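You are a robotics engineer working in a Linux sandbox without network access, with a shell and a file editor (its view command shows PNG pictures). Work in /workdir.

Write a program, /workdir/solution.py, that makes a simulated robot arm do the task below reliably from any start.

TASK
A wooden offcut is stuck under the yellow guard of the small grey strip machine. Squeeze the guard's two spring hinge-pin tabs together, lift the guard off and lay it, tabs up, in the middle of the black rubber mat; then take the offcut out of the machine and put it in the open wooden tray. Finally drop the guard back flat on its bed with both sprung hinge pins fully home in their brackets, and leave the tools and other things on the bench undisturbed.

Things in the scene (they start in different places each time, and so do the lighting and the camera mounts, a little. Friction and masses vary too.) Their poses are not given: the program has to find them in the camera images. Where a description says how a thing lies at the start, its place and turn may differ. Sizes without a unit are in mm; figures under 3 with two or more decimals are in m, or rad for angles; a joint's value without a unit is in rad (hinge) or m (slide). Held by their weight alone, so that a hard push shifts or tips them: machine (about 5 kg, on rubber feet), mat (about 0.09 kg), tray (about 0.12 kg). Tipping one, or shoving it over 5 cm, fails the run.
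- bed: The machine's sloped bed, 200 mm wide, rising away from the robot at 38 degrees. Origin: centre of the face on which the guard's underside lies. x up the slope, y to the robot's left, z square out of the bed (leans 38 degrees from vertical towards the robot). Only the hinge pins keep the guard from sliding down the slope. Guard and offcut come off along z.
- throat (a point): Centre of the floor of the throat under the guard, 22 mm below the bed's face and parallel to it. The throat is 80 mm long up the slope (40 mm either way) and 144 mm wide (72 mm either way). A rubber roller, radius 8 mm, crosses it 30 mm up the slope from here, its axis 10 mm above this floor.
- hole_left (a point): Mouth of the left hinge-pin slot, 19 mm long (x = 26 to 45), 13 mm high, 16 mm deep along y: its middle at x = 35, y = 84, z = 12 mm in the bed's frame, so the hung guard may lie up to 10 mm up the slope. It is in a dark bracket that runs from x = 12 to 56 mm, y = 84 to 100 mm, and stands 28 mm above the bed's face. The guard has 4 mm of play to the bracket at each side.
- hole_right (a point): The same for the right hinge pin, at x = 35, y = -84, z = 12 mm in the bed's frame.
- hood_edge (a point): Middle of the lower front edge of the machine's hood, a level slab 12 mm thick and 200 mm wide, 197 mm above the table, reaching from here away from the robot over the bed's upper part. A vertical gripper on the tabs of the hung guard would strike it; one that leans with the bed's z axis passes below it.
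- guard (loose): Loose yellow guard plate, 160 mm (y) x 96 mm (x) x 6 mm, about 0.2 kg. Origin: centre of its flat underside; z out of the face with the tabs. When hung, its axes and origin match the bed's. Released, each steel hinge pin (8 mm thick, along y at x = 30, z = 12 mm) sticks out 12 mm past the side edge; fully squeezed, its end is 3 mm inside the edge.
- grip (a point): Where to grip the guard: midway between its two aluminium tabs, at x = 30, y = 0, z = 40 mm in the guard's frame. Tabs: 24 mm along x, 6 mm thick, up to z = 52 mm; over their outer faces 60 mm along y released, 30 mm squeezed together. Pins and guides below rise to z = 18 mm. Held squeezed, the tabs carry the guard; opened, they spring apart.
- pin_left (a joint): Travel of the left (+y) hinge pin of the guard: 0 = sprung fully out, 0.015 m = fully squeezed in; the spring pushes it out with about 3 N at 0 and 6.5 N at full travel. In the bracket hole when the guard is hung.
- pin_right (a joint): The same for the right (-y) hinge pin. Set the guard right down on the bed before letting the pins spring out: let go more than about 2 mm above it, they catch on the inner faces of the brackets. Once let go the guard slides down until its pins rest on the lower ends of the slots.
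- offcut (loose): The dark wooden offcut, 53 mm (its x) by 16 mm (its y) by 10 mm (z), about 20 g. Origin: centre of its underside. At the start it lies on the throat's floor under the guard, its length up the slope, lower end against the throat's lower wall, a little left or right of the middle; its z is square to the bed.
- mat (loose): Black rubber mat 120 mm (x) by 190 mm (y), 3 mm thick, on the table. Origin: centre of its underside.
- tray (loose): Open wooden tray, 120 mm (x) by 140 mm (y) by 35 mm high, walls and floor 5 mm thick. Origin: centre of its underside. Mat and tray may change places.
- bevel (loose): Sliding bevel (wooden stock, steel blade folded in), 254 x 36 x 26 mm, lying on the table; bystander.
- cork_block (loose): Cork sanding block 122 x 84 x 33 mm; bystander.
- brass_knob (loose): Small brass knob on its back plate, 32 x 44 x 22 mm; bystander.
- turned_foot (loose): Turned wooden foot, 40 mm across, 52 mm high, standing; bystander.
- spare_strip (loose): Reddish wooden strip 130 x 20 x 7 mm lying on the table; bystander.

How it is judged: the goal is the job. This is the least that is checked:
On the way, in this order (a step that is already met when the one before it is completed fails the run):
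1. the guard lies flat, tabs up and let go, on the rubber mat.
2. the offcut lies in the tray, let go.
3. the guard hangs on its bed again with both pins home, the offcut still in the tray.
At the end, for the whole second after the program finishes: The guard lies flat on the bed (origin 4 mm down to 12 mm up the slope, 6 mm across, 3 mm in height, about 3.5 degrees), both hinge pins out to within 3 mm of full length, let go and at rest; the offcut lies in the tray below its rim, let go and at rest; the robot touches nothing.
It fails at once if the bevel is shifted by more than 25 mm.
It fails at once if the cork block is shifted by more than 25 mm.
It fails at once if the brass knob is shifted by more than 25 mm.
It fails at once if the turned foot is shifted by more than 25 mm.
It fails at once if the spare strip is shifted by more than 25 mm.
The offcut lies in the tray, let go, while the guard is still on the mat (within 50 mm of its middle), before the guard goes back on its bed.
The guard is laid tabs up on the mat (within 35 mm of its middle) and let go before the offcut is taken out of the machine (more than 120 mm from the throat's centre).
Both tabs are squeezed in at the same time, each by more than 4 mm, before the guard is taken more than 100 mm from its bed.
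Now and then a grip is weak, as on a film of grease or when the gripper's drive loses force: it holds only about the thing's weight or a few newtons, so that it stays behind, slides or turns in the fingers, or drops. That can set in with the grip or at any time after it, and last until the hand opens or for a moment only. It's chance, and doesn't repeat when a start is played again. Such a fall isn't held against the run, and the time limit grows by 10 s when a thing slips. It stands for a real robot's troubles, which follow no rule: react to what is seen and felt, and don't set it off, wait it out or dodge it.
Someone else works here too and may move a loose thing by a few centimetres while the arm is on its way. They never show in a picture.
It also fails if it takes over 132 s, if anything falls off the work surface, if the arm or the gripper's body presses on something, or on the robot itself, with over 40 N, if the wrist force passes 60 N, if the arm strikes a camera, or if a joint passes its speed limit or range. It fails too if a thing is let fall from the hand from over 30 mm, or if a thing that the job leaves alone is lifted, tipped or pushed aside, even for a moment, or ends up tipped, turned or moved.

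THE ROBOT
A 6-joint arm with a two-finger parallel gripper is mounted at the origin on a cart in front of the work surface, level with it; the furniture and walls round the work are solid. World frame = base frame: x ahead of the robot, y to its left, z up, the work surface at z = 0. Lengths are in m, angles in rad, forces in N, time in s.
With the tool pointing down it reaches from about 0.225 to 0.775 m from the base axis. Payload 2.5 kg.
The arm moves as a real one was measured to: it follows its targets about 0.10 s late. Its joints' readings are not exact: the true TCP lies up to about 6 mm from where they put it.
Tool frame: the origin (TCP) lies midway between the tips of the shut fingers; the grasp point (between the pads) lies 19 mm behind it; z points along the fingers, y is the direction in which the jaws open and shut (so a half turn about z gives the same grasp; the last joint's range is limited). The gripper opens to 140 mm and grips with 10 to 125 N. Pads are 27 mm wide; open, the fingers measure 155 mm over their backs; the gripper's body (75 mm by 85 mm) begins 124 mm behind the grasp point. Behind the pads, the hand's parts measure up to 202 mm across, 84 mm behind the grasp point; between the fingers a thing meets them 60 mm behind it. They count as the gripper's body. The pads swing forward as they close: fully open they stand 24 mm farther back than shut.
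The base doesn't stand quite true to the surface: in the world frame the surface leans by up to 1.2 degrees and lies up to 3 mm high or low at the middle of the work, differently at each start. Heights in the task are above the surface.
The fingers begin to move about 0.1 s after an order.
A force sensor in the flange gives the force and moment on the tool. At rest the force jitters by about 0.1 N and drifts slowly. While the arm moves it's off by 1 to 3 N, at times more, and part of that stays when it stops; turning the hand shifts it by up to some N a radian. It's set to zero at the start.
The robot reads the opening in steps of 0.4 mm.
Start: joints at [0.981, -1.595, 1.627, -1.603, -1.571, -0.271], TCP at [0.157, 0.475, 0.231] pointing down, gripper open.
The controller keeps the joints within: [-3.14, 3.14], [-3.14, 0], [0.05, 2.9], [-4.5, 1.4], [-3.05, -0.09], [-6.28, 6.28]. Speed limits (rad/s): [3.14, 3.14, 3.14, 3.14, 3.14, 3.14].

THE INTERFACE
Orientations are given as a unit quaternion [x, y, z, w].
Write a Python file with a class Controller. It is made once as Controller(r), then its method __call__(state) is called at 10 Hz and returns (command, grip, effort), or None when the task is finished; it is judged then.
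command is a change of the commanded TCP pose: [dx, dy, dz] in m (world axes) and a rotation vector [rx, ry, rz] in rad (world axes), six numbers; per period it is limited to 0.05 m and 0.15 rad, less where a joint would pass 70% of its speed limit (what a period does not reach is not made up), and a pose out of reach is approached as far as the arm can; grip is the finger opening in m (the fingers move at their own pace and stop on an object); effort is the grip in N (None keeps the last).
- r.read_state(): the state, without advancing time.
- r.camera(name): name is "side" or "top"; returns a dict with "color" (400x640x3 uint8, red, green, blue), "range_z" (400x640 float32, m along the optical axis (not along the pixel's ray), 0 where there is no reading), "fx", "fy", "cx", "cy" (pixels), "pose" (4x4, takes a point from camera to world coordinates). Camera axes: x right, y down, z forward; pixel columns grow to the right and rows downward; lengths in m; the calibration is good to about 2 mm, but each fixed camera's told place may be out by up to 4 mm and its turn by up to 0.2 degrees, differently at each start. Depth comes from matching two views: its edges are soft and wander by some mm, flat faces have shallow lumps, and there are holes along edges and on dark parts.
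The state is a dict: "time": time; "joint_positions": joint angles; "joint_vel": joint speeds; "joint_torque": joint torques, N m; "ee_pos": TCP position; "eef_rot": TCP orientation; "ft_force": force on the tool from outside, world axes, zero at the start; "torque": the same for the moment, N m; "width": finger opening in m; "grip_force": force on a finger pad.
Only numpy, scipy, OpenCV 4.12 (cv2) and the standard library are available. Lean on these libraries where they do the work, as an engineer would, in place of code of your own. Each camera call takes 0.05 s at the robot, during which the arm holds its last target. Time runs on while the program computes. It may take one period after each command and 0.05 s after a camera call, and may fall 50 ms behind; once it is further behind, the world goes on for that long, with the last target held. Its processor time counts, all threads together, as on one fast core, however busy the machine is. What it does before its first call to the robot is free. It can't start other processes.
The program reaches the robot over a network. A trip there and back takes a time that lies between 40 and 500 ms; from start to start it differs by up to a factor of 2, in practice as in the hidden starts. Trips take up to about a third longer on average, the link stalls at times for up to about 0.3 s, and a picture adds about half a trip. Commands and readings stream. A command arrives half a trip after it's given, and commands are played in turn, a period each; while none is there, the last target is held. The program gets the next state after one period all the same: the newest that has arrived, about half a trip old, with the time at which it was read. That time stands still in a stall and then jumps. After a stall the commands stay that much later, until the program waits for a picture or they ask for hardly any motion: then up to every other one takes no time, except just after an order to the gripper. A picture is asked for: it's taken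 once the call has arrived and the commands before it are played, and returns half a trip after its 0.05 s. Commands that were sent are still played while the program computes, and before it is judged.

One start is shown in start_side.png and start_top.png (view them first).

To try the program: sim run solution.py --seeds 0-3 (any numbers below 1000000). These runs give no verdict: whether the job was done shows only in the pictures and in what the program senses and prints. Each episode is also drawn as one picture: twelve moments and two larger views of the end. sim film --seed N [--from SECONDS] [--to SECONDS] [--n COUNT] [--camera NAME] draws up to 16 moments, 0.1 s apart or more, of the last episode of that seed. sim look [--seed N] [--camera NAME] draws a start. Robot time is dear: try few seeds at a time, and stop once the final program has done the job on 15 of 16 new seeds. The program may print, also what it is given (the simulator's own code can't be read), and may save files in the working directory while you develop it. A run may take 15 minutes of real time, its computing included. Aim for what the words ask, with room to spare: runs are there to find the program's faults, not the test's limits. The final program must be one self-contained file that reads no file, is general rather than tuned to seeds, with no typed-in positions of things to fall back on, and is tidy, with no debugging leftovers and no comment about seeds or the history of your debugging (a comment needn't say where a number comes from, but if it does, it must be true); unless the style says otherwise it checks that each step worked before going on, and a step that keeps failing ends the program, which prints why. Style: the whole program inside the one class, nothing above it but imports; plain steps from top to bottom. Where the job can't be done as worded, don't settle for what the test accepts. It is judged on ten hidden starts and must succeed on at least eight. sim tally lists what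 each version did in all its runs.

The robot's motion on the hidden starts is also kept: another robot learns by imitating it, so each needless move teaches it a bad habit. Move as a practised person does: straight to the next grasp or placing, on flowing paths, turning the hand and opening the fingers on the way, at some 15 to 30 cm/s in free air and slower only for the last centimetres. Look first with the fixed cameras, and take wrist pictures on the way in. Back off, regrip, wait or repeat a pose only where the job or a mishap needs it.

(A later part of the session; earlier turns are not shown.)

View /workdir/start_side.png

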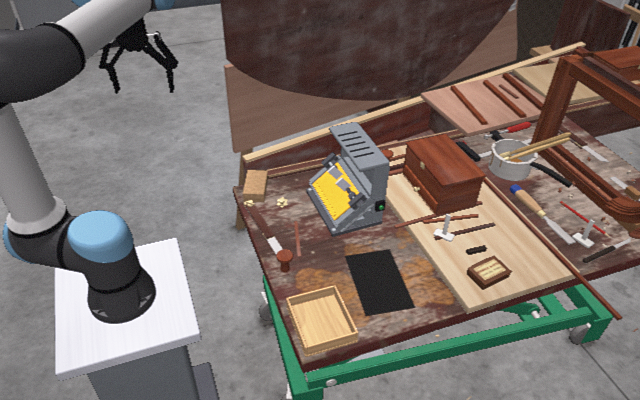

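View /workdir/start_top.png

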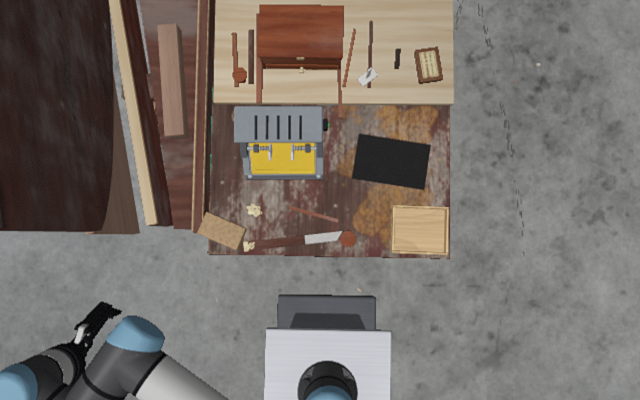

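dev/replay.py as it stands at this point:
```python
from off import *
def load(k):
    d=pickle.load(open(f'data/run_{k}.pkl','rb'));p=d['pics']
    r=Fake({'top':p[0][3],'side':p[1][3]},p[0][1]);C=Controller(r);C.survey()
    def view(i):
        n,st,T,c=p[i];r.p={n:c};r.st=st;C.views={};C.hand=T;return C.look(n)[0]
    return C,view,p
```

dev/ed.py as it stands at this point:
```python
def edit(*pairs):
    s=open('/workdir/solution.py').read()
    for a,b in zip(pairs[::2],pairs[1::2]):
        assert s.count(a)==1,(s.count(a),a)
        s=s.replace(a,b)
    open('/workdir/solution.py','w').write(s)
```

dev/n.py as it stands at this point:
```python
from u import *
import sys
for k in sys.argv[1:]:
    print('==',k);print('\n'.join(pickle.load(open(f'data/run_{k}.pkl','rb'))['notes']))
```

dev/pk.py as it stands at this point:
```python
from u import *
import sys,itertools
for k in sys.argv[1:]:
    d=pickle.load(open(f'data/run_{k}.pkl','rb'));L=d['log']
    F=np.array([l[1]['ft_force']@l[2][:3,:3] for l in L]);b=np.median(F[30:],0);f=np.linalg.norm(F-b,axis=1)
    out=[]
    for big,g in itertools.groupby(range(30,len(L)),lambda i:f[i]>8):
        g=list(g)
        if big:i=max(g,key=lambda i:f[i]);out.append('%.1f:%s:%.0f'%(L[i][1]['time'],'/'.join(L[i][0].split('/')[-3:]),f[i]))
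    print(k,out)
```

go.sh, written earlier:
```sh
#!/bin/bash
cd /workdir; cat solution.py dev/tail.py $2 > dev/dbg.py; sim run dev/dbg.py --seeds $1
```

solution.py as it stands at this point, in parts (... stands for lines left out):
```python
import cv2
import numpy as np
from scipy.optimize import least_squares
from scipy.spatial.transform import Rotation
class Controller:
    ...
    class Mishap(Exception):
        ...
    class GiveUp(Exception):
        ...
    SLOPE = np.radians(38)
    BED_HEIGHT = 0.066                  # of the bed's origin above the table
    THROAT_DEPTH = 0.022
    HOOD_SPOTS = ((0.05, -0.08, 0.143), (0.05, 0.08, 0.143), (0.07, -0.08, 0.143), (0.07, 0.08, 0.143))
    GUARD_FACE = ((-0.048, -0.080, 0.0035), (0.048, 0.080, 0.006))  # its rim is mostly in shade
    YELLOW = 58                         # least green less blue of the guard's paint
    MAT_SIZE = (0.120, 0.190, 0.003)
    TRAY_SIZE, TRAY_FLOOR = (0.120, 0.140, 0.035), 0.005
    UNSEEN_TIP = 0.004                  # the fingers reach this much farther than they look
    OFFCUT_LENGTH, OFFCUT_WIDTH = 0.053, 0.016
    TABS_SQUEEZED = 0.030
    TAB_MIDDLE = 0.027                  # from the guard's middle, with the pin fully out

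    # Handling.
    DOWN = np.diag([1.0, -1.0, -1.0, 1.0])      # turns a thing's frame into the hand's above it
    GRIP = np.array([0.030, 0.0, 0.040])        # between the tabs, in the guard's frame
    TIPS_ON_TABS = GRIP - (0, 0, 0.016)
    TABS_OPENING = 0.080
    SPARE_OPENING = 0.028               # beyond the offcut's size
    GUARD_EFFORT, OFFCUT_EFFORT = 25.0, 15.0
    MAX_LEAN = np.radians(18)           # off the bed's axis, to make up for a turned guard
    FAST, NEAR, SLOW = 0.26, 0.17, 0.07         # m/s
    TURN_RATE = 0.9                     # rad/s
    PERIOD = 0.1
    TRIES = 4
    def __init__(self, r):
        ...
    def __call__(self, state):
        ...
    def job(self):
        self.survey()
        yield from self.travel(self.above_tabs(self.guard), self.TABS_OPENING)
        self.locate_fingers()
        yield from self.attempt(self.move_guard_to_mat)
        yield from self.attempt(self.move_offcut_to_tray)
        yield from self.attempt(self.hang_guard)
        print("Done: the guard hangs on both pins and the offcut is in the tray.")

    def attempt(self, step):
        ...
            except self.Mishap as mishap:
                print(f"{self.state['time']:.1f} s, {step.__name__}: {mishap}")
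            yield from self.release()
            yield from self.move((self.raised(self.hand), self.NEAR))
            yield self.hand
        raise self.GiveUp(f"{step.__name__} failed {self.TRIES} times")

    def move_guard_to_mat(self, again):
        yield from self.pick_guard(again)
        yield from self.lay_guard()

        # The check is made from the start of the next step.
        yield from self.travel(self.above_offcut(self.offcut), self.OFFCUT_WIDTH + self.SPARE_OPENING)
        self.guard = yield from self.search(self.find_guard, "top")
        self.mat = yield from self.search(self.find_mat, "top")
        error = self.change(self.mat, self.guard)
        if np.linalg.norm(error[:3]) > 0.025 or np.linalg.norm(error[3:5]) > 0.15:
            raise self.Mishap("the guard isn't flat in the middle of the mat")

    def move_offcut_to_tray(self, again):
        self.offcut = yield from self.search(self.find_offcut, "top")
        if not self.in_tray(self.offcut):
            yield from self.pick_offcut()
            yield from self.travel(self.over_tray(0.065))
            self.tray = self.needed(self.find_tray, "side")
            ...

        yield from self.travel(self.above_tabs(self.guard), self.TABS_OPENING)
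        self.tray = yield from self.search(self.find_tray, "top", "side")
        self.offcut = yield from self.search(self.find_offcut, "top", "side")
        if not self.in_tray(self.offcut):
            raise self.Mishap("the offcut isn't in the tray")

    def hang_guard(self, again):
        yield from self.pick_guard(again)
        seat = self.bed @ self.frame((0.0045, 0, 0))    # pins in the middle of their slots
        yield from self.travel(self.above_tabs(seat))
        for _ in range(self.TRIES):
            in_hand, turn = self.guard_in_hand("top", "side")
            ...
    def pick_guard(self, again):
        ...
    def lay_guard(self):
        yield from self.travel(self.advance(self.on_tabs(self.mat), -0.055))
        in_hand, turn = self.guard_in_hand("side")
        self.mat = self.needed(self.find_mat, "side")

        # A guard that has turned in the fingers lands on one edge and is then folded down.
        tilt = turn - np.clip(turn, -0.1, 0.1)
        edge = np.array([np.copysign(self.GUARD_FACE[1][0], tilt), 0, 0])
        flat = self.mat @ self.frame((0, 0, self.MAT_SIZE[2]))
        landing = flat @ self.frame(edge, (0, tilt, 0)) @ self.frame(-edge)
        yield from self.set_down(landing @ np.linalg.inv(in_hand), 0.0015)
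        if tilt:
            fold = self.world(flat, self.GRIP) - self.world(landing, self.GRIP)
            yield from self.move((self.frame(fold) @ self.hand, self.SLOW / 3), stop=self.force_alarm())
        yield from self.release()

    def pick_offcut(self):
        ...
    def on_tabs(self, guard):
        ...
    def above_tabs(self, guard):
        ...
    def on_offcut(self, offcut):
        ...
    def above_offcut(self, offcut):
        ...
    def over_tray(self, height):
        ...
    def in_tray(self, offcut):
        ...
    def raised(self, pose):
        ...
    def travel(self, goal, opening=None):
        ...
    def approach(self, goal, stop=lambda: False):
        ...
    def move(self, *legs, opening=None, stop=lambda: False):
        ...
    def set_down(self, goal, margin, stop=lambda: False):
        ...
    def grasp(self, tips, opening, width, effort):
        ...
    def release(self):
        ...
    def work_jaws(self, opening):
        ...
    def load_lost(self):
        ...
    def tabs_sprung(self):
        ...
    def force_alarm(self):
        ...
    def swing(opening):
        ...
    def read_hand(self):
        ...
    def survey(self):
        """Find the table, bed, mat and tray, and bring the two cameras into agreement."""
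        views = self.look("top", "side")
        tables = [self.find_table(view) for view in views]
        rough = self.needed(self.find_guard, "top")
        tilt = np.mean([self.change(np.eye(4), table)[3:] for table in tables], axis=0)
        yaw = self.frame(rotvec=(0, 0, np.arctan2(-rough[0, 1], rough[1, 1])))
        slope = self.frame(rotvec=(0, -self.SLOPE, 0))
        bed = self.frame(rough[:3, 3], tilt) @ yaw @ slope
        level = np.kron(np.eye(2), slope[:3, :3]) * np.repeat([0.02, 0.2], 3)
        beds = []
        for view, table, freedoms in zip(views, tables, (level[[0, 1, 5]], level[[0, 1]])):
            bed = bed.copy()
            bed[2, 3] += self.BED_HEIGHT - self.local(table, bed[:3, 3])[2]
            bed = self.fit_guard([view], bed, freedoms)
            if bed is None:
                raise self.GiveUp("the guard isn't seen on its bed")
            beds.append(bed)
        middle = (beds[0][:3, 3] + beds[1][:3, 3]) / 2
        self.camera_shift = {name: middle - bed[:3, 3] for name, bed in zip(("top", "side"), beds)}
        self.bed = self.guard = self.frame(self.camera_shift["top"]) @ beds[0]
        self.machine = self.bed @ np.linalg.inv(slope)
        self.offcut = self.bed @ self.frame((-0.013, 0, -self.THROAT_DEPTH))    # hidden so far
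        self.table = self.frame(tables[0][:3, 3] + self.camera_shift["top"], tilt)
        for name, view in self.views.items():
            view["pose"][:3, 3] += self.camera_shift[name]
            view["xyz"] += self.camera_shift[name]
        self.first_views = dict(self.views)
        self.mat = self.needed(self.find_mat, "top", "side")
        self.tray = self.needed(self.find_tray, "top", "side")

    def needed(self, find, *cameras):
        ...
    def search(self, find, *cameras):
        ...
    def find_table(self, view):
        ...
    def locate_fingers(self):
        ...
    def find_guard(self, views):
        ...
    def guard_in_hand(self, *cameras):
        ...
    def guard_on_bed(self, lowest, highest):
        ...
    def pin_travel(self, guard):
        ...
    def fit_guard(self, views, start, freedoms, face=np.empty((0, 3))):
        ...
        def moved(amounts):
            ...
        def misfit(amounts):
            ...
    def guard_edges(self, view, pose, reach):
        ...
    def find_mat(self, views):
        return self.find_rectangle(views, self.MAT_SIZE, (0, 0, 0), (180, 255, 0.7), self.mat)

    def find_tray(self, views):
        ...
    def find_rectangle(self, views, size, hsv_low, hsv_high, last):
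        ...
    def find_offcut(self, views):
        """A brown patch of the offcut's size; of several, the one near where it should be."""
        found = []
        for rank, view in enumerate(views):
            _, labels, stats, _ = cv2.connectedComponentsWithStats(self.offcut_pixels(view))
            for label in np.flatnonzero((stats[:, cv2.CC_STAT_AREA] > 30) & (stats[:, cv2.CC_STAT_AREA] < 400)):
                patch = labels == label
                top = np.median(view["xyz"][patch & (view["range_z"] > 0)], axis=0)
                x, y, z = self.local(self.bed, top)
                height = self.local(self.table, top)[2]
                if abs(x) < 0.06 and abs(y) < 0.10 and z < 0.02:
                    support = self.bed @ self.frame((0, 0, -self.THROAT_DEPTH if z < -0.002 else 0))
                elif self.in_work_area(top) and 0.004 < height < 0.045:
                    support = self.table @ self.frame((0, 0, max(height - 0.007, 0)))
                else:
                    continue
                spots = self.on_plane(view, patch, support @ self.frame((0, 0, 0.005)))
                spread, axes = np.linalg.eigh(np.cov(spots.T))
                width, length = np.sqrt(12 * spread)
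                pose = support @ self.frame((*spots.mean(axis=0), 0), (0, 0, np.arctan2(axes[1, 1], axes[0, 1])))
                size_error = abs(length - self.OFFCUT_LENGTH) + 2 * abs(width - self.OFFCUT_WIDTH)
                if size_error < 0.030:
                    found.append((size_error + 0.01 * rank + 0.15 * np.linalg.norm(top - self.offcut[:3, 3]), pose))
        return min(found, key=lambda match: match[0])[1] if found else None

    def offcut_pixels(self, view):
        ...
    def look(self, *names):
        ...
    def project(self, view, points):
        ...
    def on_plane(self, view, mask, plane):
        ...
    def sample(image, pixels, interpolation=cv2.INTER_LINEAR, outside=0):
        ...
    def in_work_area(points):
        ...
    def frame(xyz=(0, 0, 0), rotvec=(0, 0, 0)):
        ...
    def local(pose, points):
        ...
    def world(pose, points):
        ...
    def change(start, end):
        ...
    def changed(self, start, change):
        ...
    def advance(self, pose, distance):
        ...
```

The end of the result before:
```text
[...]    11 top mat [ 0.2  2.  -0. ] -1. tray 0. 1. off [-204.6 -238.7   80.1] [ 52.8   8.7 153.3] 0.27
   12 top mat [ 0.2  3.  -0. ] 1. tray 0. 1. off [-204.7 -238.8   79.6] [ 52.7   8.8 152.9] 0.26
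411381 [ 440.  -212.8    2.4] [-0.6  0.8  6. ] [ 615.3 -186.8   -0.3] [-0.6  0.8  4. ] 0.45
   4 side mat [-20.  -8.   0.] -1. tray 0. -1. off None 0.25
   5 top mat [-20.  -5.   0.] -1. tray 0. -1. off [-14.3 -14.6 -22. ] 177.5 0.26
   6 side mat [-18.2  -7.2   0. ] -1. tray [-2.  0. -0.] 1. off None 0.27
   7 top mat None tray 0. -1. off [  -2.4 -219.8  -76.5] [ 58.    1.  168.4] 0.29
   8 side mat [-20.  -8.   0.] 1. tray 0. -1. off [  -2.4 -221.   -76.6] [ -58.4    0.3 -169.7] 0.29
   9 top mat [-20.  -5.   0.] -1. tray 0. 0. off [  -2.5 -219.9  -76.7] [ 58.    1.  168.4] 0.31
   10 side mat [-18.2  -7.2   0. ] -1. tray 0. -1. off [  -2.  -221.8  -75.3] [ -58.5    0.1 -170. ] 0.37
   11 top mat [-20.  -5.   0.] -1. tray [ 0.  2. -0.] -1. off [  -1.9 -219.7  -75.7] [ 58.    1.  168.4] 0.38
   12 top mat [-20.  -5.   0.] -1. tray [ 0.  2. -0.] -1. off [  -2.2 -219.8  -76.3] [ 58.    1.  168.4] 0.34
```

```bash
cd /workdir; cat > dev/t9.py <<'E'
from replay import *
r=lambda C,F,T:None if T is None else np.r_[C.local(F,T[:3,3])[:2]*1e3,np.degrees(C.change(F,T)[5])].round().astype(int)
ims=[]
cases=[]
for k,idx in(('429915',(4,5)),('406526',(4,5)),('409577',(4,)),('411381',(4,)),('396619',(4,)),('425785',(4,)),('392787',(4,)),('401183',(4,)),('440253',(4,))):
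    C,view,p=load(k);vs=[view(i) for i in idx];cases.append((k,C,vs,[v['hsv'].copy() for v in vs]))
for name,wt in(('R',(1,0,0)),('G',(0,1,0)),('B',(0,0,1)),('RB',(.5,0,.5)),('R-Y',(1,-.7,.7))):
  for th in(.6,.66,.72):
    out=[]
    for k,C,vs,h in cases:
        for v in vs:v['hsv'][...,2]=np.clip(v['rgb']@np.array(wt),0,255)
        f=lambda vv:r(C,C.mat,C.find_rectangle(vv,C.MAT_SIZE,(0,0,0),(180,255,th),C.mat))
        out.append(str(f(vs[:1]))+(str(f(vs)) if len(vs)>1 else ''))
    print(name,th,' | '.join(out))
E
python3 dev/t9.py
```

```text
R 0.6 NoneNone | [-2 13 -1][-3 15 -1] | [-1 -9  1] | [-18  -8  -1] | [-1  0  1] | [-1 -2  1] | [-13  22   1] | [ 17 -10   1] | [ 2  2 -1]
R 0.66 [ 14  -9 -11][ 6 -2 -2] | [-3 13 -1][-3 15 -1] | [-1 -9  1] | [-20  -8  -1] | [-1  0  1] | [-1 -2  1] | [-15  22   1] | [ 17 -10   1] | [ 2  2 -1]
R 0.72 [ 14  -9 -11][ 2 -1 -1] | [-3 13 -1][-3 15 -1] | [-1 -9  1] | [-20  -8  -1] | [-1  0  1] | [-1 -2  1] | [-15  22   1] | [ 17 -10   1] | [ 2  2 -1]
G 0.6 NoneNone | [-3 15 -1][-3 15 -1] | [-1 -9  1] | [-18  -8  -1] | [0 2 1] | [-1 -2  1] | [-13  22   1] | [ 17 -10   1] | [ 2  2 -1]
G 0.66 [15 -7 -8][ 6 -2 -2] | [-3 13 -1][-3 15 -1] | [-1 -9  1] | [-18  -8  -1] | [1 3 1] | [-3  3  3] | [-13  22   1] | [ 17 -10   1] | [ 2  2 -1]
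G 0.72 [13 -5 -9][ 3 -2 -1] | [-3 12  1][-3 15 -1] | [-1 -9  1] | [-20  -8  -1] | [-1  0  1] | [  0 -30   1] | [-13  22   1] | [ 17 -10   1] | [  2 -26  -1]
B 0.6 NoneNone | [-2 13 -2][-3 15 -1] | [-1 -9  1] | [-19  -8  -2] | [0 2 1] | [-1  0  1] | [-13  22   1] | [ 17 -10   1] | [ 2  2 -1]
B 0.66 [12 -5 -9][ 3 -2 -1] | [-3 14 -2][-3 15 -1] | [-1 -9  1] | [-18  -8  -1] | [0 2 1] | [-1  0  1] | [-13  22   1] | [ 17 -10   1] | [ 2  2 -1]
B 0.72 [ 1 -3 -1][0 0 1] | [-3 14 -1][-3 15 -1] | [-1 -9  1] | [-18  -8  -1] | [-1  0  1] | [-3  2  3] | [-13  22   1] | [ 17 -10   1] | [ 2  2 -1]
RB 0.6 None[6 0 1] | [-3 15 -1][-3 15 -1] | [-1 -9  1] | [-18  -8  -1] | [0 2 1] | [-1 -2  1] | [-13  22   1] | [ 17 -10   1] | [ 2  2 -1]
RB 0.66 [ 14  -9 -11][ 6 -2 -2] | [-3 13 -1][-3 15 -1] | [-1 -9  1] | [-18  -8  -1] | [-1  0  1] | [-1 -2  1] | [-13  22   1] | [ 17 -10   1] | [ 2  2 -1]
RB 0.72 [12 -5 -9][ 3 -2 -1] | [-3 14 -1][-3 15 -1] | [-1 -9  1] | [-20  -8  -1] | [-1  0  1] | [-1 -2  1] | [-15  22   1] | [ 17 -10   1] | [ 2  2 -1]
R-Y 0.6 [15 -7 -8][ 4 -2 -1] | [-3 15 -1][-3 15 -1] | [-1 -9  1] | [-18  -8  -1] | [-1  0  1] | [-1 -2  1] | [-13  22   1] | [ 17 -10   1] | [ 2  2 -1]
R-Y 0.66 [ 14  -9 -11][ 6 -2 -2] | [-3 13 -1][-3 15 -1] | [-1 -9  1] | [-20  -8  -1] | [-1  0  1] | [-1 -2  1] | [-15  22   1] | [ 17 -10   1] | [ 2  2 -1]
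R-Y 0.72 [ 12  -8 -11][ 1 -2 -1] | [-3 12  1][-3 15 -1] | [-1 -9  1] | [-20  -8  -1] | [-1  0  1] | [-1 -2  1] | [-15  22   1] | [ 17 -10   1] | [ 2  2 -2]
```

```bash
cd /workdir; cat > dev/e7.py <<'E'
from ed import edit
edit('(180, 255, 0.7)','(180, 255, 0.72)',
'''self.mat = self.needed(self.find_mat, "side")''','''self.mat = self.needed(self.find_mat, "top", "side")''',
'''                if abs(x) < 0.06 and abs(y) < 0.10 and z < 0.02:
                    support = self.bed @ self.frame((0, 0, -self.THROAT_DEPTH if z < -0.002 else 0))
                elif self.in_work_area(top) and 0.004 < height < 0.045:
''','''                if abs(x) < 0.04 and abs(y) < 0.065 and z < -0.002:
                    support = self.bed @ self.frame((0, 0, -self.THROAT_DEPTH))
                elif abs(x) < 0.06 and abs(y) < 0.10 and 0.003 < z < 0.02:
                    support = self.bed
                elif self.in_work_area(top) and 0.004 < height < 0.030:
''')
E
python3 dev/e7.py
cat > dev/fault.py <<'E'
Dbg=Controller
class Controller(Dbg):
    # fault by start: (step tag, periods after the grip, opening forced, duration)
    FAULTS={406526:('move_guard_to_mat',6,.0595,999),429915:('move_guard_to_mat',17,.075,4),
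            396619:('move_offcut_to_tray',13,.03,3),425785:('hang_guard',22,.075,4)}
    def __call__(s,st):
        out=Dbg.__call__(s,st)
        if out is None: return None
        step,n,w,dur=s.FAULTS[int(round(s.pics[0][3]['pose'][0,3]*1e6-.5))]
        s.k=getattr(s,'k',0)
        if s.holding and s.log[-1][0].startswith(step) and s.k>=0:
            s.k+=1
            if s.k==n: print('fault at',st['time'])
            if n<=s.k<n+dur: return out[0],w,out[2]
        elif s.k>0: s.k=-1
        return out
E
for s in 8 10 5 6; do dev/go.sh $s dev/fault.py; done
```

```text
seed 8: ran (38.98 s, 0.86 s of it while the program computed)
  peaks (forces smoothed over 0.04 s; joint_speed as a share of its limit): {'wrist_N': 14.64, 'joint_speed': 0.41}; upsets: ['mat was moved 16 mm at 9.2 s']
  printed:
    fault at 8.0
    Done: the guard hangs on both pins and the offcut is in the tray.
    log 406526
seed 8 drawn, picture: /workdir/pics/film_50_8.png
1 run
seed 10: ran (49.91 s, 0.84 s of it while the program computed)
  peaks (forces smoothed over 0.04 s; joint_speed as a share of its limit): {'wrist_N': 26.64, 'joint_speed': 0.43}
  printed:
    fault at 9.2417
    10.6 s, move_guard_to_mat: the guard slipped out of the fingers
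    Done: the guard hangs on both pins and the offcut is in the tray.
    log 429915
seed 10 drawn, picture: /workdir/pics/film_51_10.png
1 run
seed 5: ran (50.43 s, 0.83 s of it while the program computed)
  peaks (forces smoothed over 0.04 s; joint_speed as a share of its limit): {'wrist_N': 19.9, 'joint_speed': 0.38}
  printed:
    fault at 21.9333
    23.2 s, move_offcut_to_tray: the load slipped out of the fingers
    Done: the guard hangs on both pins and the offcut is in the tray.
    log 396619
seed 5 drawn, picture: /workdir/pics/film_52_5.png
1 run
seed 6: ran (49.31 s, 0.88 s of it while the program computed)
  peaks (forces smoothed over 0.04 s; joint_speed as a share of its limit): {'wrist_N': 22.67, 'joint_speed': 0.35}
  printed:
    fault at 31.9167
    33.6 s, hang_guard: the guard slipped out of the fingers
    Done: the guard hangs on both pins and the offcut is in the tray.
    log 425785
seed 6 drawn, picture: /workdir/pics/film_53_6.png
1 run
```

```bash
cd /workdir; python3 dev/n.py 406526 429915 396619 425785 | grep -vE "^[0-5]\.. "; python3 dev/pk.py 406526 429915 396619 425785; sim film --seed 6 --from 31.5 --to 41 --n 16;sim film --seed 5 --from 21.5 --to 31 --n 16
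```

```text
== 406526
10.4 guard 1 mat [-2.5  0.3 56.5] [-0.8  1.3 -0.8]
10.4 in_hand [-32.5   0.3 -22.5] [-0.8  1.3 -0.8] w 0.059346
10.8 mat 2 mat [-3.  14.8  0. ] [ 0. -0. -1.]
13.8 set_down beyond goal 1.9
16.9 guard 1 mat [ 0.4 -0.5  3. ] [-0.5 -0.4  0.2]
16.9 mat 1 mat [-0.  0. -0.] [ 0. -0.  1.]
16.9 offcut 1 bed [-14.7  -7.7 -22. ] [  0.   -0.  177.8]
16.9 offcut 1 bed [-14.7  -7.7 -22. ] [  0.   -0.  177.8]
22.6 tray 1 tray [ 0. -2. -0.] [ 0. -0.  1.]
27.5 tray 2 tray [10.2  2.   0. ] [-0.  0. -2.]
27.5 offcut 2 tray [-11.   -2.1   5. ] [ -0.   -0.  178.4]
27.5 guard 2 mat [ 0.4 -0.6  2.2] [-0.4  0.3 -0.9]
33.1 guard 2 bed [ 5.5  0.9 42.8] [-0.4 -0.5 -0.3]
33.1 in_hand [-29.    0.9 -23.2] [-0.4 -0.5 -0.3] w 0.027972
35.2 set_down beyond goal 0.3
35.7 on_bed bed [ 5.3 -0.4  0. ] [ 0.   0.  -0.3]
37.5 on_bed bed [-0.1 -0.6 -0. ] [ 0.   0.  -0.4]
37.5 pins [0.1726 0.1732]
== 429915
13.5 guard 2 mat [ -2.4 -12.4   0.5] [  0.2  -0.7 -12.9]
15.7 guard 2 mat [ -2.6 -12.4   0.5] [  0.3  -0.2 -12.8]
20.3 guard 1 mat [-1.6 -1.6 57.5] [-0.3  0.5 -0.8]
20.3 in_hand [-31.6  -1.6 -21.5] [-0.3  0.5 -0.8] w 0.027972
20.9 mat 2 mat [ 2.4 -0.3 -0. ] [ 0.  0. -1.]
23.6 set_down beyond goal 0.8
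27.3 guard 1 mat [0.5 1.6 2.6] [-0.6 -0.8 -0.1]
27.3 mat 1 mat [-3.   0.2  0. ] [ 0. -0.  1.]
27.3 offcut 1 bed [-15.4  -2.3 -22. ] [ -0.   -0.  176.7]
27.3 offcut 1 bed [-15.4  -2.3 -22. ] [ -0.   -0.  176.7]
33.1 tray 1 tray [-2.  0.  0.] [-0.  0.  1.]
38.1 tray 2 tray [3. 0. 0.] [ 0.  0. -1.]
38.1 offcut 2 tray [-3.8 -0.1  5.6] [  0.    0.  178.7]
38.1 guard 2 mat [4.3 1.1 0.6] [ 0.3 -0.6 -1.1]
44.1 guard 2 bed [ 5.5  0.2 46.2] [ 0.2  0.  -0.9]
44.1 in_hand [-29.    0.2 -19.8] [ 0.2  0.  -0.9] w 0.027972
45.9 set_down beyond goal -0.9
46.4 on_bed bed [4.7 0.5 0. ] [ 0.  -0.   0.3]
48.4 on_bed bed [0.  0.6 0. ] [ 0.  0. -0.]
48.4 pins [ 0.8165 -0.2453]
== 396619
10.7 guard 1 mat [-4.5 -0.2 54. ] [-0.6  1.6 -0.3]
10.7 in_hand [-34.5  -0.2 -25. ] [-0.6  1.6 -0.3] w 0.027972
11.2 mat 2 mat [-0.2  2.  -0. ] [-0. -0.  1.]
13.9 set_down beyond goal 1.9
18.2 guard 1 mat [ 0.1 -1.1  3.6] [-1.3 -4.7  0.1]
18.2 mat 1 mat [-2.2 -1.8 -0. ] [-0. -0. -1.]
18.2 offcut 1 bed [-14.5 -14.5 -22. ] [  0.   0. 176.]
18.2 offcut 1 bed [-14.5 -14.5 -22. ] [  0.   0. 176.]
25.0 offcut 1 tab [-92.9 -35.8   0. ] [  -0.    -0.  -160.3]
27.0 offcut 1 None
27.5 offcut 2 tab [-91.  -36.7   0. ] [  -0.    -0.  -157.6]
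32.7 tray 1 tray [ 0. -0. -0.] [-0. -0.  1.]
37.8 tray 2 tray [0. 1. 0.] [-0. -0.  0.]
37.8 offcut 2 tray [-3.6 -2.5  5.6] [   0.    -0.  -172.6]
37.8 guard 2 mat [2.7 1.4 1.9] [-0.  -0.2  1.1]
44.4 guard 2 bed [ 6.9  0.5 43.2] [ 0.3 -0.2 -0.5]
44.4 in_hand [-27.6   0.5 -22.8] [ 0.3 -0.2 -0.5] w 0.027972
46.5 set_down beyond goal 0.1
47.0 on_bed bed [5.6 0.1 0. ] [-0. -0.  0.]
48.9 on_bed bed [ 0.   0.2 -0. ] [-0.   0.  -0.1]
48.9 pins [ 0.1035 -0.4534]
== 425785
10.3 guard 1 mat [-4.7 -3.4 55.9] [-0.1  0.3 -0.4]
10.3 in_hand [-34.7  -3.4 -23.1] [-0.1  0.3 -0.4] w 0.027972
10.7 mat 2 mat [ 0.2 -2.   0. ] [-0.  0.  1.]
13.4 set_down beyond goal 0.8
17.1 guard 1 mat [2.5 1.6 2.5] [-1.   0.5  0.4]
17.1 mat 1 mat [ 0.2  2.  -0. ] [-0.  0. -1.]
17.1 offcut 1 bed [-13.9  -1.6 -22. ] [ -0.   0. 175.]
17.1 offcut 1 bed [-13.9  -1.6 -22. ] [ -0.   0. 175.]
22.7 tray 1 tray [ 0. -2.  0.] [0. 0. 1.]
27.4 tray 2 tray [ 3.  2. -0.] [-0. -0. -1.]
27.4 offcut 2 tray [-4.5 -5.   5.2] [ -0.   -0.  176.4]
27.4 guard 2 mat [ 1.  -0.7  0.7] [ 0.4 -0.9  1.3]
36.2 guard 2 tab [-94.9 147.5   0.8] [-0.   1.1  4.7]
38.7 guard 2 tab [-94.5 147.8   0.4] [-0.   0.7  4.3]
44.0 guard 2 bed [ 4.3  0.  43.8] [-0.3 -0.1 -0.2]
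44.0 in_hand [-30.2   0.  -22.2] [-0.3 -0.1 -0.2] w 0.027972
45.5 set_down beyond goal -1.0
46.0 on_bed bed [ 4.6 -0.   0. ] [-0.  -0.   0.1]
47.8 on_bed bed [-0.   0.1  0. ] [-0.  -0.  -0.1]
47.8 pins [ 0.6375 -0.4013]
406526 []
429915 ['7.7:lay_guard/travel/move:8', '23.8:lay_guard/release/work_jaws:27']
396619 ['14.1:lay_guard/release/work_jaws:11', '46.5:hang_guard/release/work_jaws:13']
425785 ['13.6:lay_guard/release/work_jaws:23', '46.3:hang_guard/release/work_jaws:9']
picture: /workdir/pics/part_0_6.png
picture: /workdir/pics/part_1_5.png
```

View /workdir/pics/part_0_6.png

View /workdir/pics/part_1_5.png

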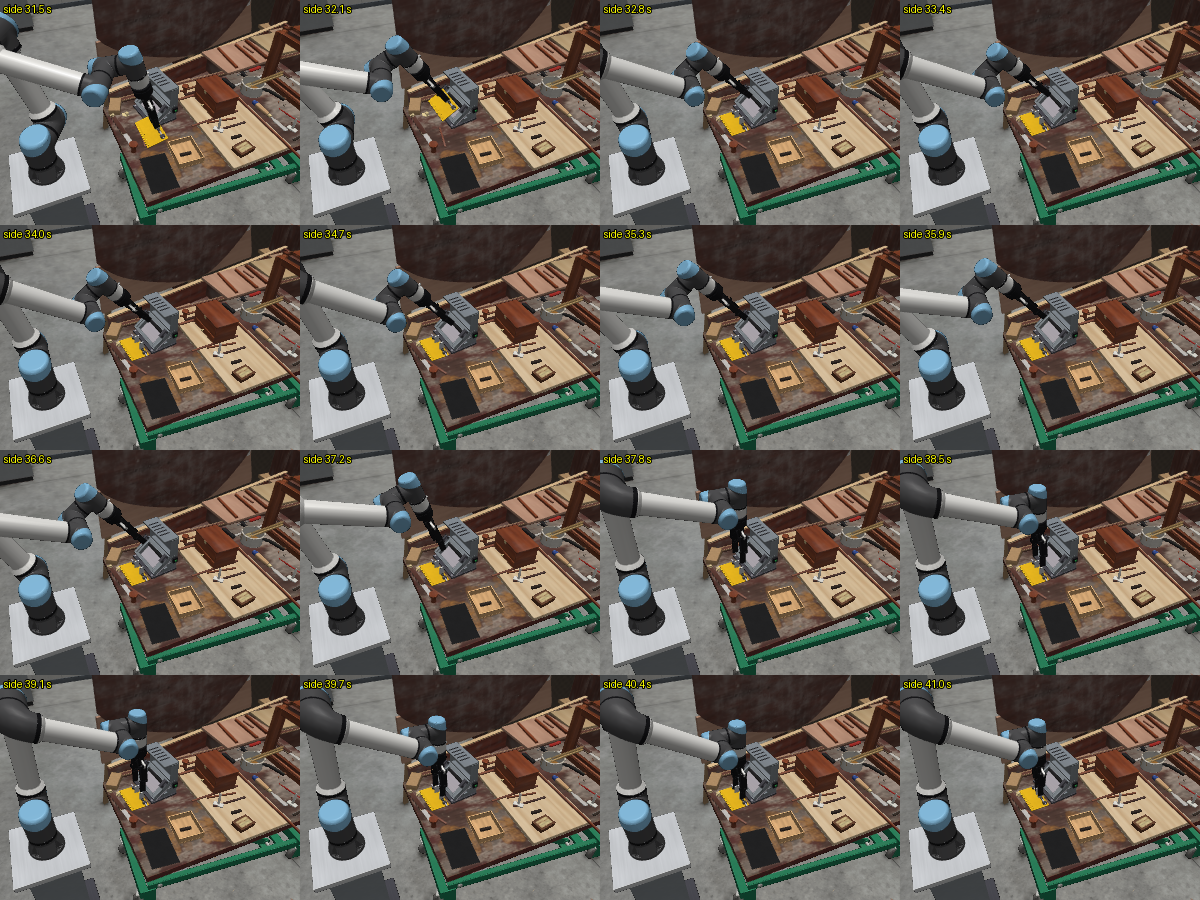

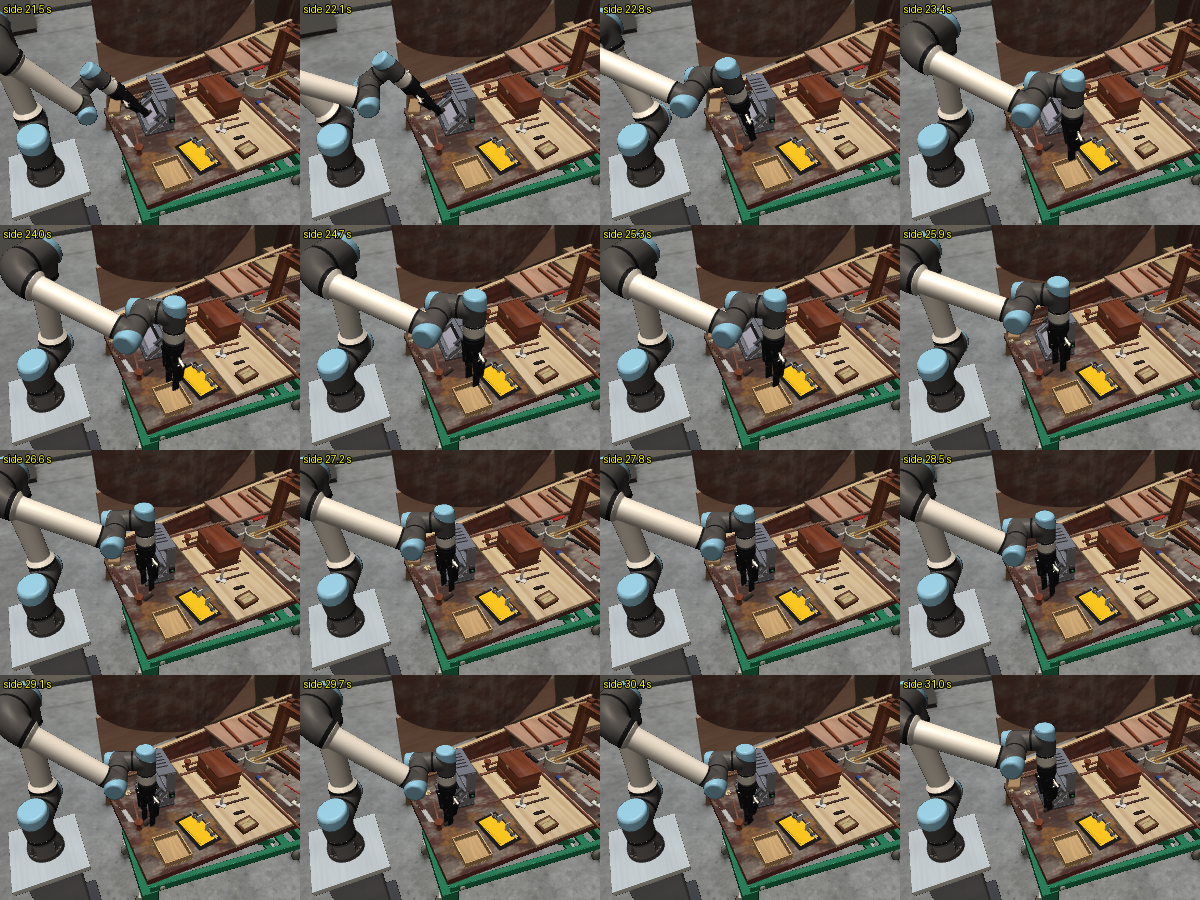

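```bash
cd /workdir; sed -i 's/GRIP - (0, 0, 0.016)/GRIP - (0, 0, 0.013)/' solution.py
cat > dev/fault.py <<'E'
Dbg=Controller
class Controller(Dbg):
    FAULTS={406526:('hang_guard',8,.0595,999),429915:('move_guard_to_mat',3,.075,4)}
    def key(s): return int(round(s.pics[0][3]['pose'][0,3]*1e6-.5))
    def grasp(s,tips,*a):
        s.ng=getattr(s,'ng',0)+1
        if s.key()==425785 and s.ng==3:
            tips=tips@s.frame((0,0,-.014),(0,-.5,0))@s.frame((0,0,.010));print('turned grasp')
            yield from s.move((s.advance(tips,-.05),.1))
            for _ in range(5): yield s.hand
        yield from Dbg.grasp(s,tips,*a)
    def release(s):
        if s.key()==396619 and s.ng==3 and s.holding:
            print('pin miss');yield from s.move((s.hand@s.frame((-.009,0,-.0005)),.02))
        yield from Dbg.release(s)
    def __call__(s,st):
        out=Dbg.__call__(s,st)
        if out is None or s.key() not in s.FAULTS: return out
        step,n,w,dur=s.FAULTS[s.key()]
        s.k=getattr(s,'k',0)
        if s.holding and s.log[-1][0].startswith(step) and s.k>=0:
            s.k+=1
            if s.k==n: print('fault at',st['time'])
            if n<=s.k<n+dur: return out[0],w,out[2]
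        elif s.k>0: s.k=-1
        return out
E
for s in 8 10 5 6; do dev/go.sh $s dev/fault.py; done;  python3 dev/n.py 406526 396619 425785 | grep -vE "^[0-2]?[0-9]\.. "; python3 dev/n.py 429915 | head -16; python3 dev/pk.py 406526 429915 396619 425785
```

```text
seed 8: ran (54.59 s, 1.13 s of it while the program computed)
  peaks (forces smoothed over 0.04 s; joint_speed as a share of its limit): {'wrist_N': 15.19, 'joint_speed': 0.41}; upsets: ['mat was moved 16 mm at 8.9 s']
  printed:
    fault at 30.2917
    38.9 s, hang_guard: the guard slipped in the fingers and needs a new grip
    Done: the guard hangs on both pins and the offcut is in the tray.
    log 406526
seed 8 drawn, picture: /workdir/pics/film_54_8.png
1 run
seed 10: ran (49.48 s, 0.8 s of it while the program computed)
  peaks (forces smoothed over 0.04 s; joint_speed as a share of its limit): {'wrist_N': 20.59, 'joint_speed': 0.43}
  printed:
    fault at 7.8583
    9.4 s, move_guard_to_mat: the load slipped out of the fingers
    Done: the guard hangs on both pins and the offcut is in the tray.
    log 429915
seed 10 drawn, picture: /workdir/pics/film_55_10.png
1 run
seed 5: ran (55.19 s, 0.72 s of it while the program computed)
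  peaks (forces smoothed over 0.04 s; joint_speed as a share of its limit): {'wrist_N': 19.93, 'joint_speed': 0.39}
  printed:
    pin miss
    41.5 s, hang_guard: the hinge pins aren't home
    Done: the guard hangs on both pins and the offcut is in the tray.
    log 396619
seed 5 drawn, picture: /workdir/pics/film_56_5.png
1 run
seed 6: ran (60.08 s, 0.9 s of it while the program computed)
  peaks (forces smoothed over 0.04 s; joint_speed as a share of its limit): {'wrist_N': 18.67, 'joint_speed': 0.37}
  printed:
    turned grasp
    44.1 s, hang_guard: the guard slipped in the fingers and needs a new grip
    Done: the guard hangs on both pins and the offcut is in the tray.
    log 425785
seed 6 drawn, picture: /workdir/pics/film_57_6.png
1 run
== 406526
32.9 guard 2 bed [ 7.9  0.5 44.5] [-1.  -3.1 -0.9]
32.9 in_hand [-26.6   0.5 -24.5] [-1.  -3.1 -0.9] w 0.059346
35.5 guard 1 mat [ 1.6 -0.2 56.6] [-1.1 -2.8 -1. ]
35.5 in_hand [-28.4  -0.2 -25.4] [-1.1 -2.8 -1. ] w 0.059346
35.9 mat 2 mat [-0.  0. -0.] [ 0. -0. -1.]
38.6 set_down beyond goal 1.4
41.4 guard 2 mat [0.4 0.  2.1] [-0.3  0.1  0. ]
43.2 guard 2 mat [ 0.4 -0.1  2.2] [-0.4  0.1 -0. ]
48.7 guard 2 bed [ 5.5  0.9 43.1] [-0.3 -0.3 -0.2]
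48.7 in_hand [-29.    0.9 -25.9] [-0.3 -0.3 -0.2] w 0.027972
50.8 set_down beyond goal 0.3
51.3 on_bed bed [ 5.3 -0.3  0. ] [-0.   0.  -0.3]
53.1 on_bed bed [-0.1 -0.7 -0. ] [-0.   0.  -0.2]
53.1 pins [0.2751 0.137 ]
== 396619
35.9 guard 2 bed [ 7.   0.4 43.4] [ 0.3 -0.2 -0.6]
35.9 in_hand [-27.5   0.4 -25.6] [ 0.3 -0.2 -0.6] w 0.027972
38.1 set_down beyond goal -0.0
38.7 on_bed bed [5.5 0.2 0. ] [-0.   0.   0.1]
41.5 on_bed None
43.4 guard 2 bed [-4.5 -0.3  0.4] [ 0.2 -0.   0.4]
45.2 guard 2 bed [-4.5 -0.2  0.3] [0.2 0.  0.4]
49.3 guard 2 bed [ 3.9  0.3 42.4] [-0.1  0.1 -0.5]
49.3 in_hand [-30.6   0.3 -26.6] [-0.1  0.1 -0.5] w 0.027972
51.4 set_down beyond goal 0.2
51.9 on_bed bed [5.1 0.2 0. ] [ 0.   0.  -0.3]
53.8 on_bed bed [0.  0.2 0. ] [-0.  -0.  -0.1]
53.8 pins [ 0.1485 -0.4182]
== 425785
35.1 guard 2 bed [28.7  0.9 32.3] [  0.1 -27.7  -0.9]
35.1 in_hand [ -5.8   0.9 -36.7] [  0.1 -27.7  -0.9] w 0.027972
38.1 guard 1 mat [21.2 -1.8 43.6] [ -0.5 -27.8  -0.8]
38.1 in_hand [ -8.8  -1.8 -38.4] [ -0.5 -27.8  -0.8] w 0.027972
38.5 mat 2 mat [-1.   0.3 -0. ] [-0.  0.  1.]
41.6 set_down beyond goal 2.0
46.7 guard 2 mat [0.6 0.6 0.7] [ 0.4 -1.2 -0.5]
48.5 guard 2 mat [0.7 0.8 0.4] [ 0.4 -1.2 -0.4]
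54.4 guard 2 bed [ 5.6  0.9 43.7] [-0.6  0.8 -0.8]
54.4 in_hand [-28.9   0.9 -25.3] [-0.6  0.8 -0.8] w 0.027972
56.4 set_down beyond goal 0.0
56.8 on_bed bed [ 5.5 -0.4  0. ] [-0.  0.  0.]
58.7 on_bed bed [-0.  -0.3  0. ] [-0.  -0.  -0.1]
58.7 pins [ 0.5959 -0.1752]
== 429915
0.9 guard 1 [581.   79.7  67.3] [ -2.3 -39.2  -8. ]
0.9 mat 2 tab [ -92.2 -178.2    0. ] [-0. -0.  4.]
0.9 tray 2 tab [  70. -155.    0.] [-0. -0.  4.]
0.9 machine [581.1  82.   66.9] [ 0.3  0.9 -8.2] shift [-0.7517  2.4469 -0.7203]
5.3 offset [3.5 2.1 4.2]
5.3 guard 2 bed [ 0.1 -0.   0.4] [ 0.4 -0.7 -0. ]
11.9 guard 2 tab [-67.5 104.6   0.9] [  0.3   1.4 -11. ]
14.8 guard 2 tab [-67.7 104.6   0.8] [  0.3   1.9 -10.8]
20.1 guard 1 mat [-2.1 -1.2 55.4] [-0.3  0.1 -0.5]
20.1 in_hand [-32.1  -1.2 -26.6] [-0.3  0.1 -0.5] w 0.027972
20.6 mat 2 mat [ 4.4 -0.5  0. ] [ 0.  0. -1.]
23.5 set_down beyond goal 1.4
27.1 guard 1 mat [0.2 1.  2. ] [-1.3 -0.3  0. ]
27.1 mat 1 mat [-5. -0.  0.] [ 0. -0.  1.]
27.1 offcut 1 bed [-14.2  -2.2 -22. ] [ -0.   -0.  177.5]
406526 ['7.2:lay_guard/travel/move:8', '13.5:release/release/work_jaws:16', '51.6:release/release/work_jaws:8']
429915 ['23.8:release/release/work_jaws:22']
396619 ['14.3:release/release/work_jaws:15', '38.1:hang_guard/release/move:17', '52.1:release/release/work_jaws:14']
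425785 ['13.4:release/release/work_jaws:20', '19.3:move_offcut_to_tray/travel/move:11', '41.8:hang_guard/lay_guard/move:9', '42.6:hang_guard/lay_guard/move:10', '56.4:release/release/work_jaws:12']
```

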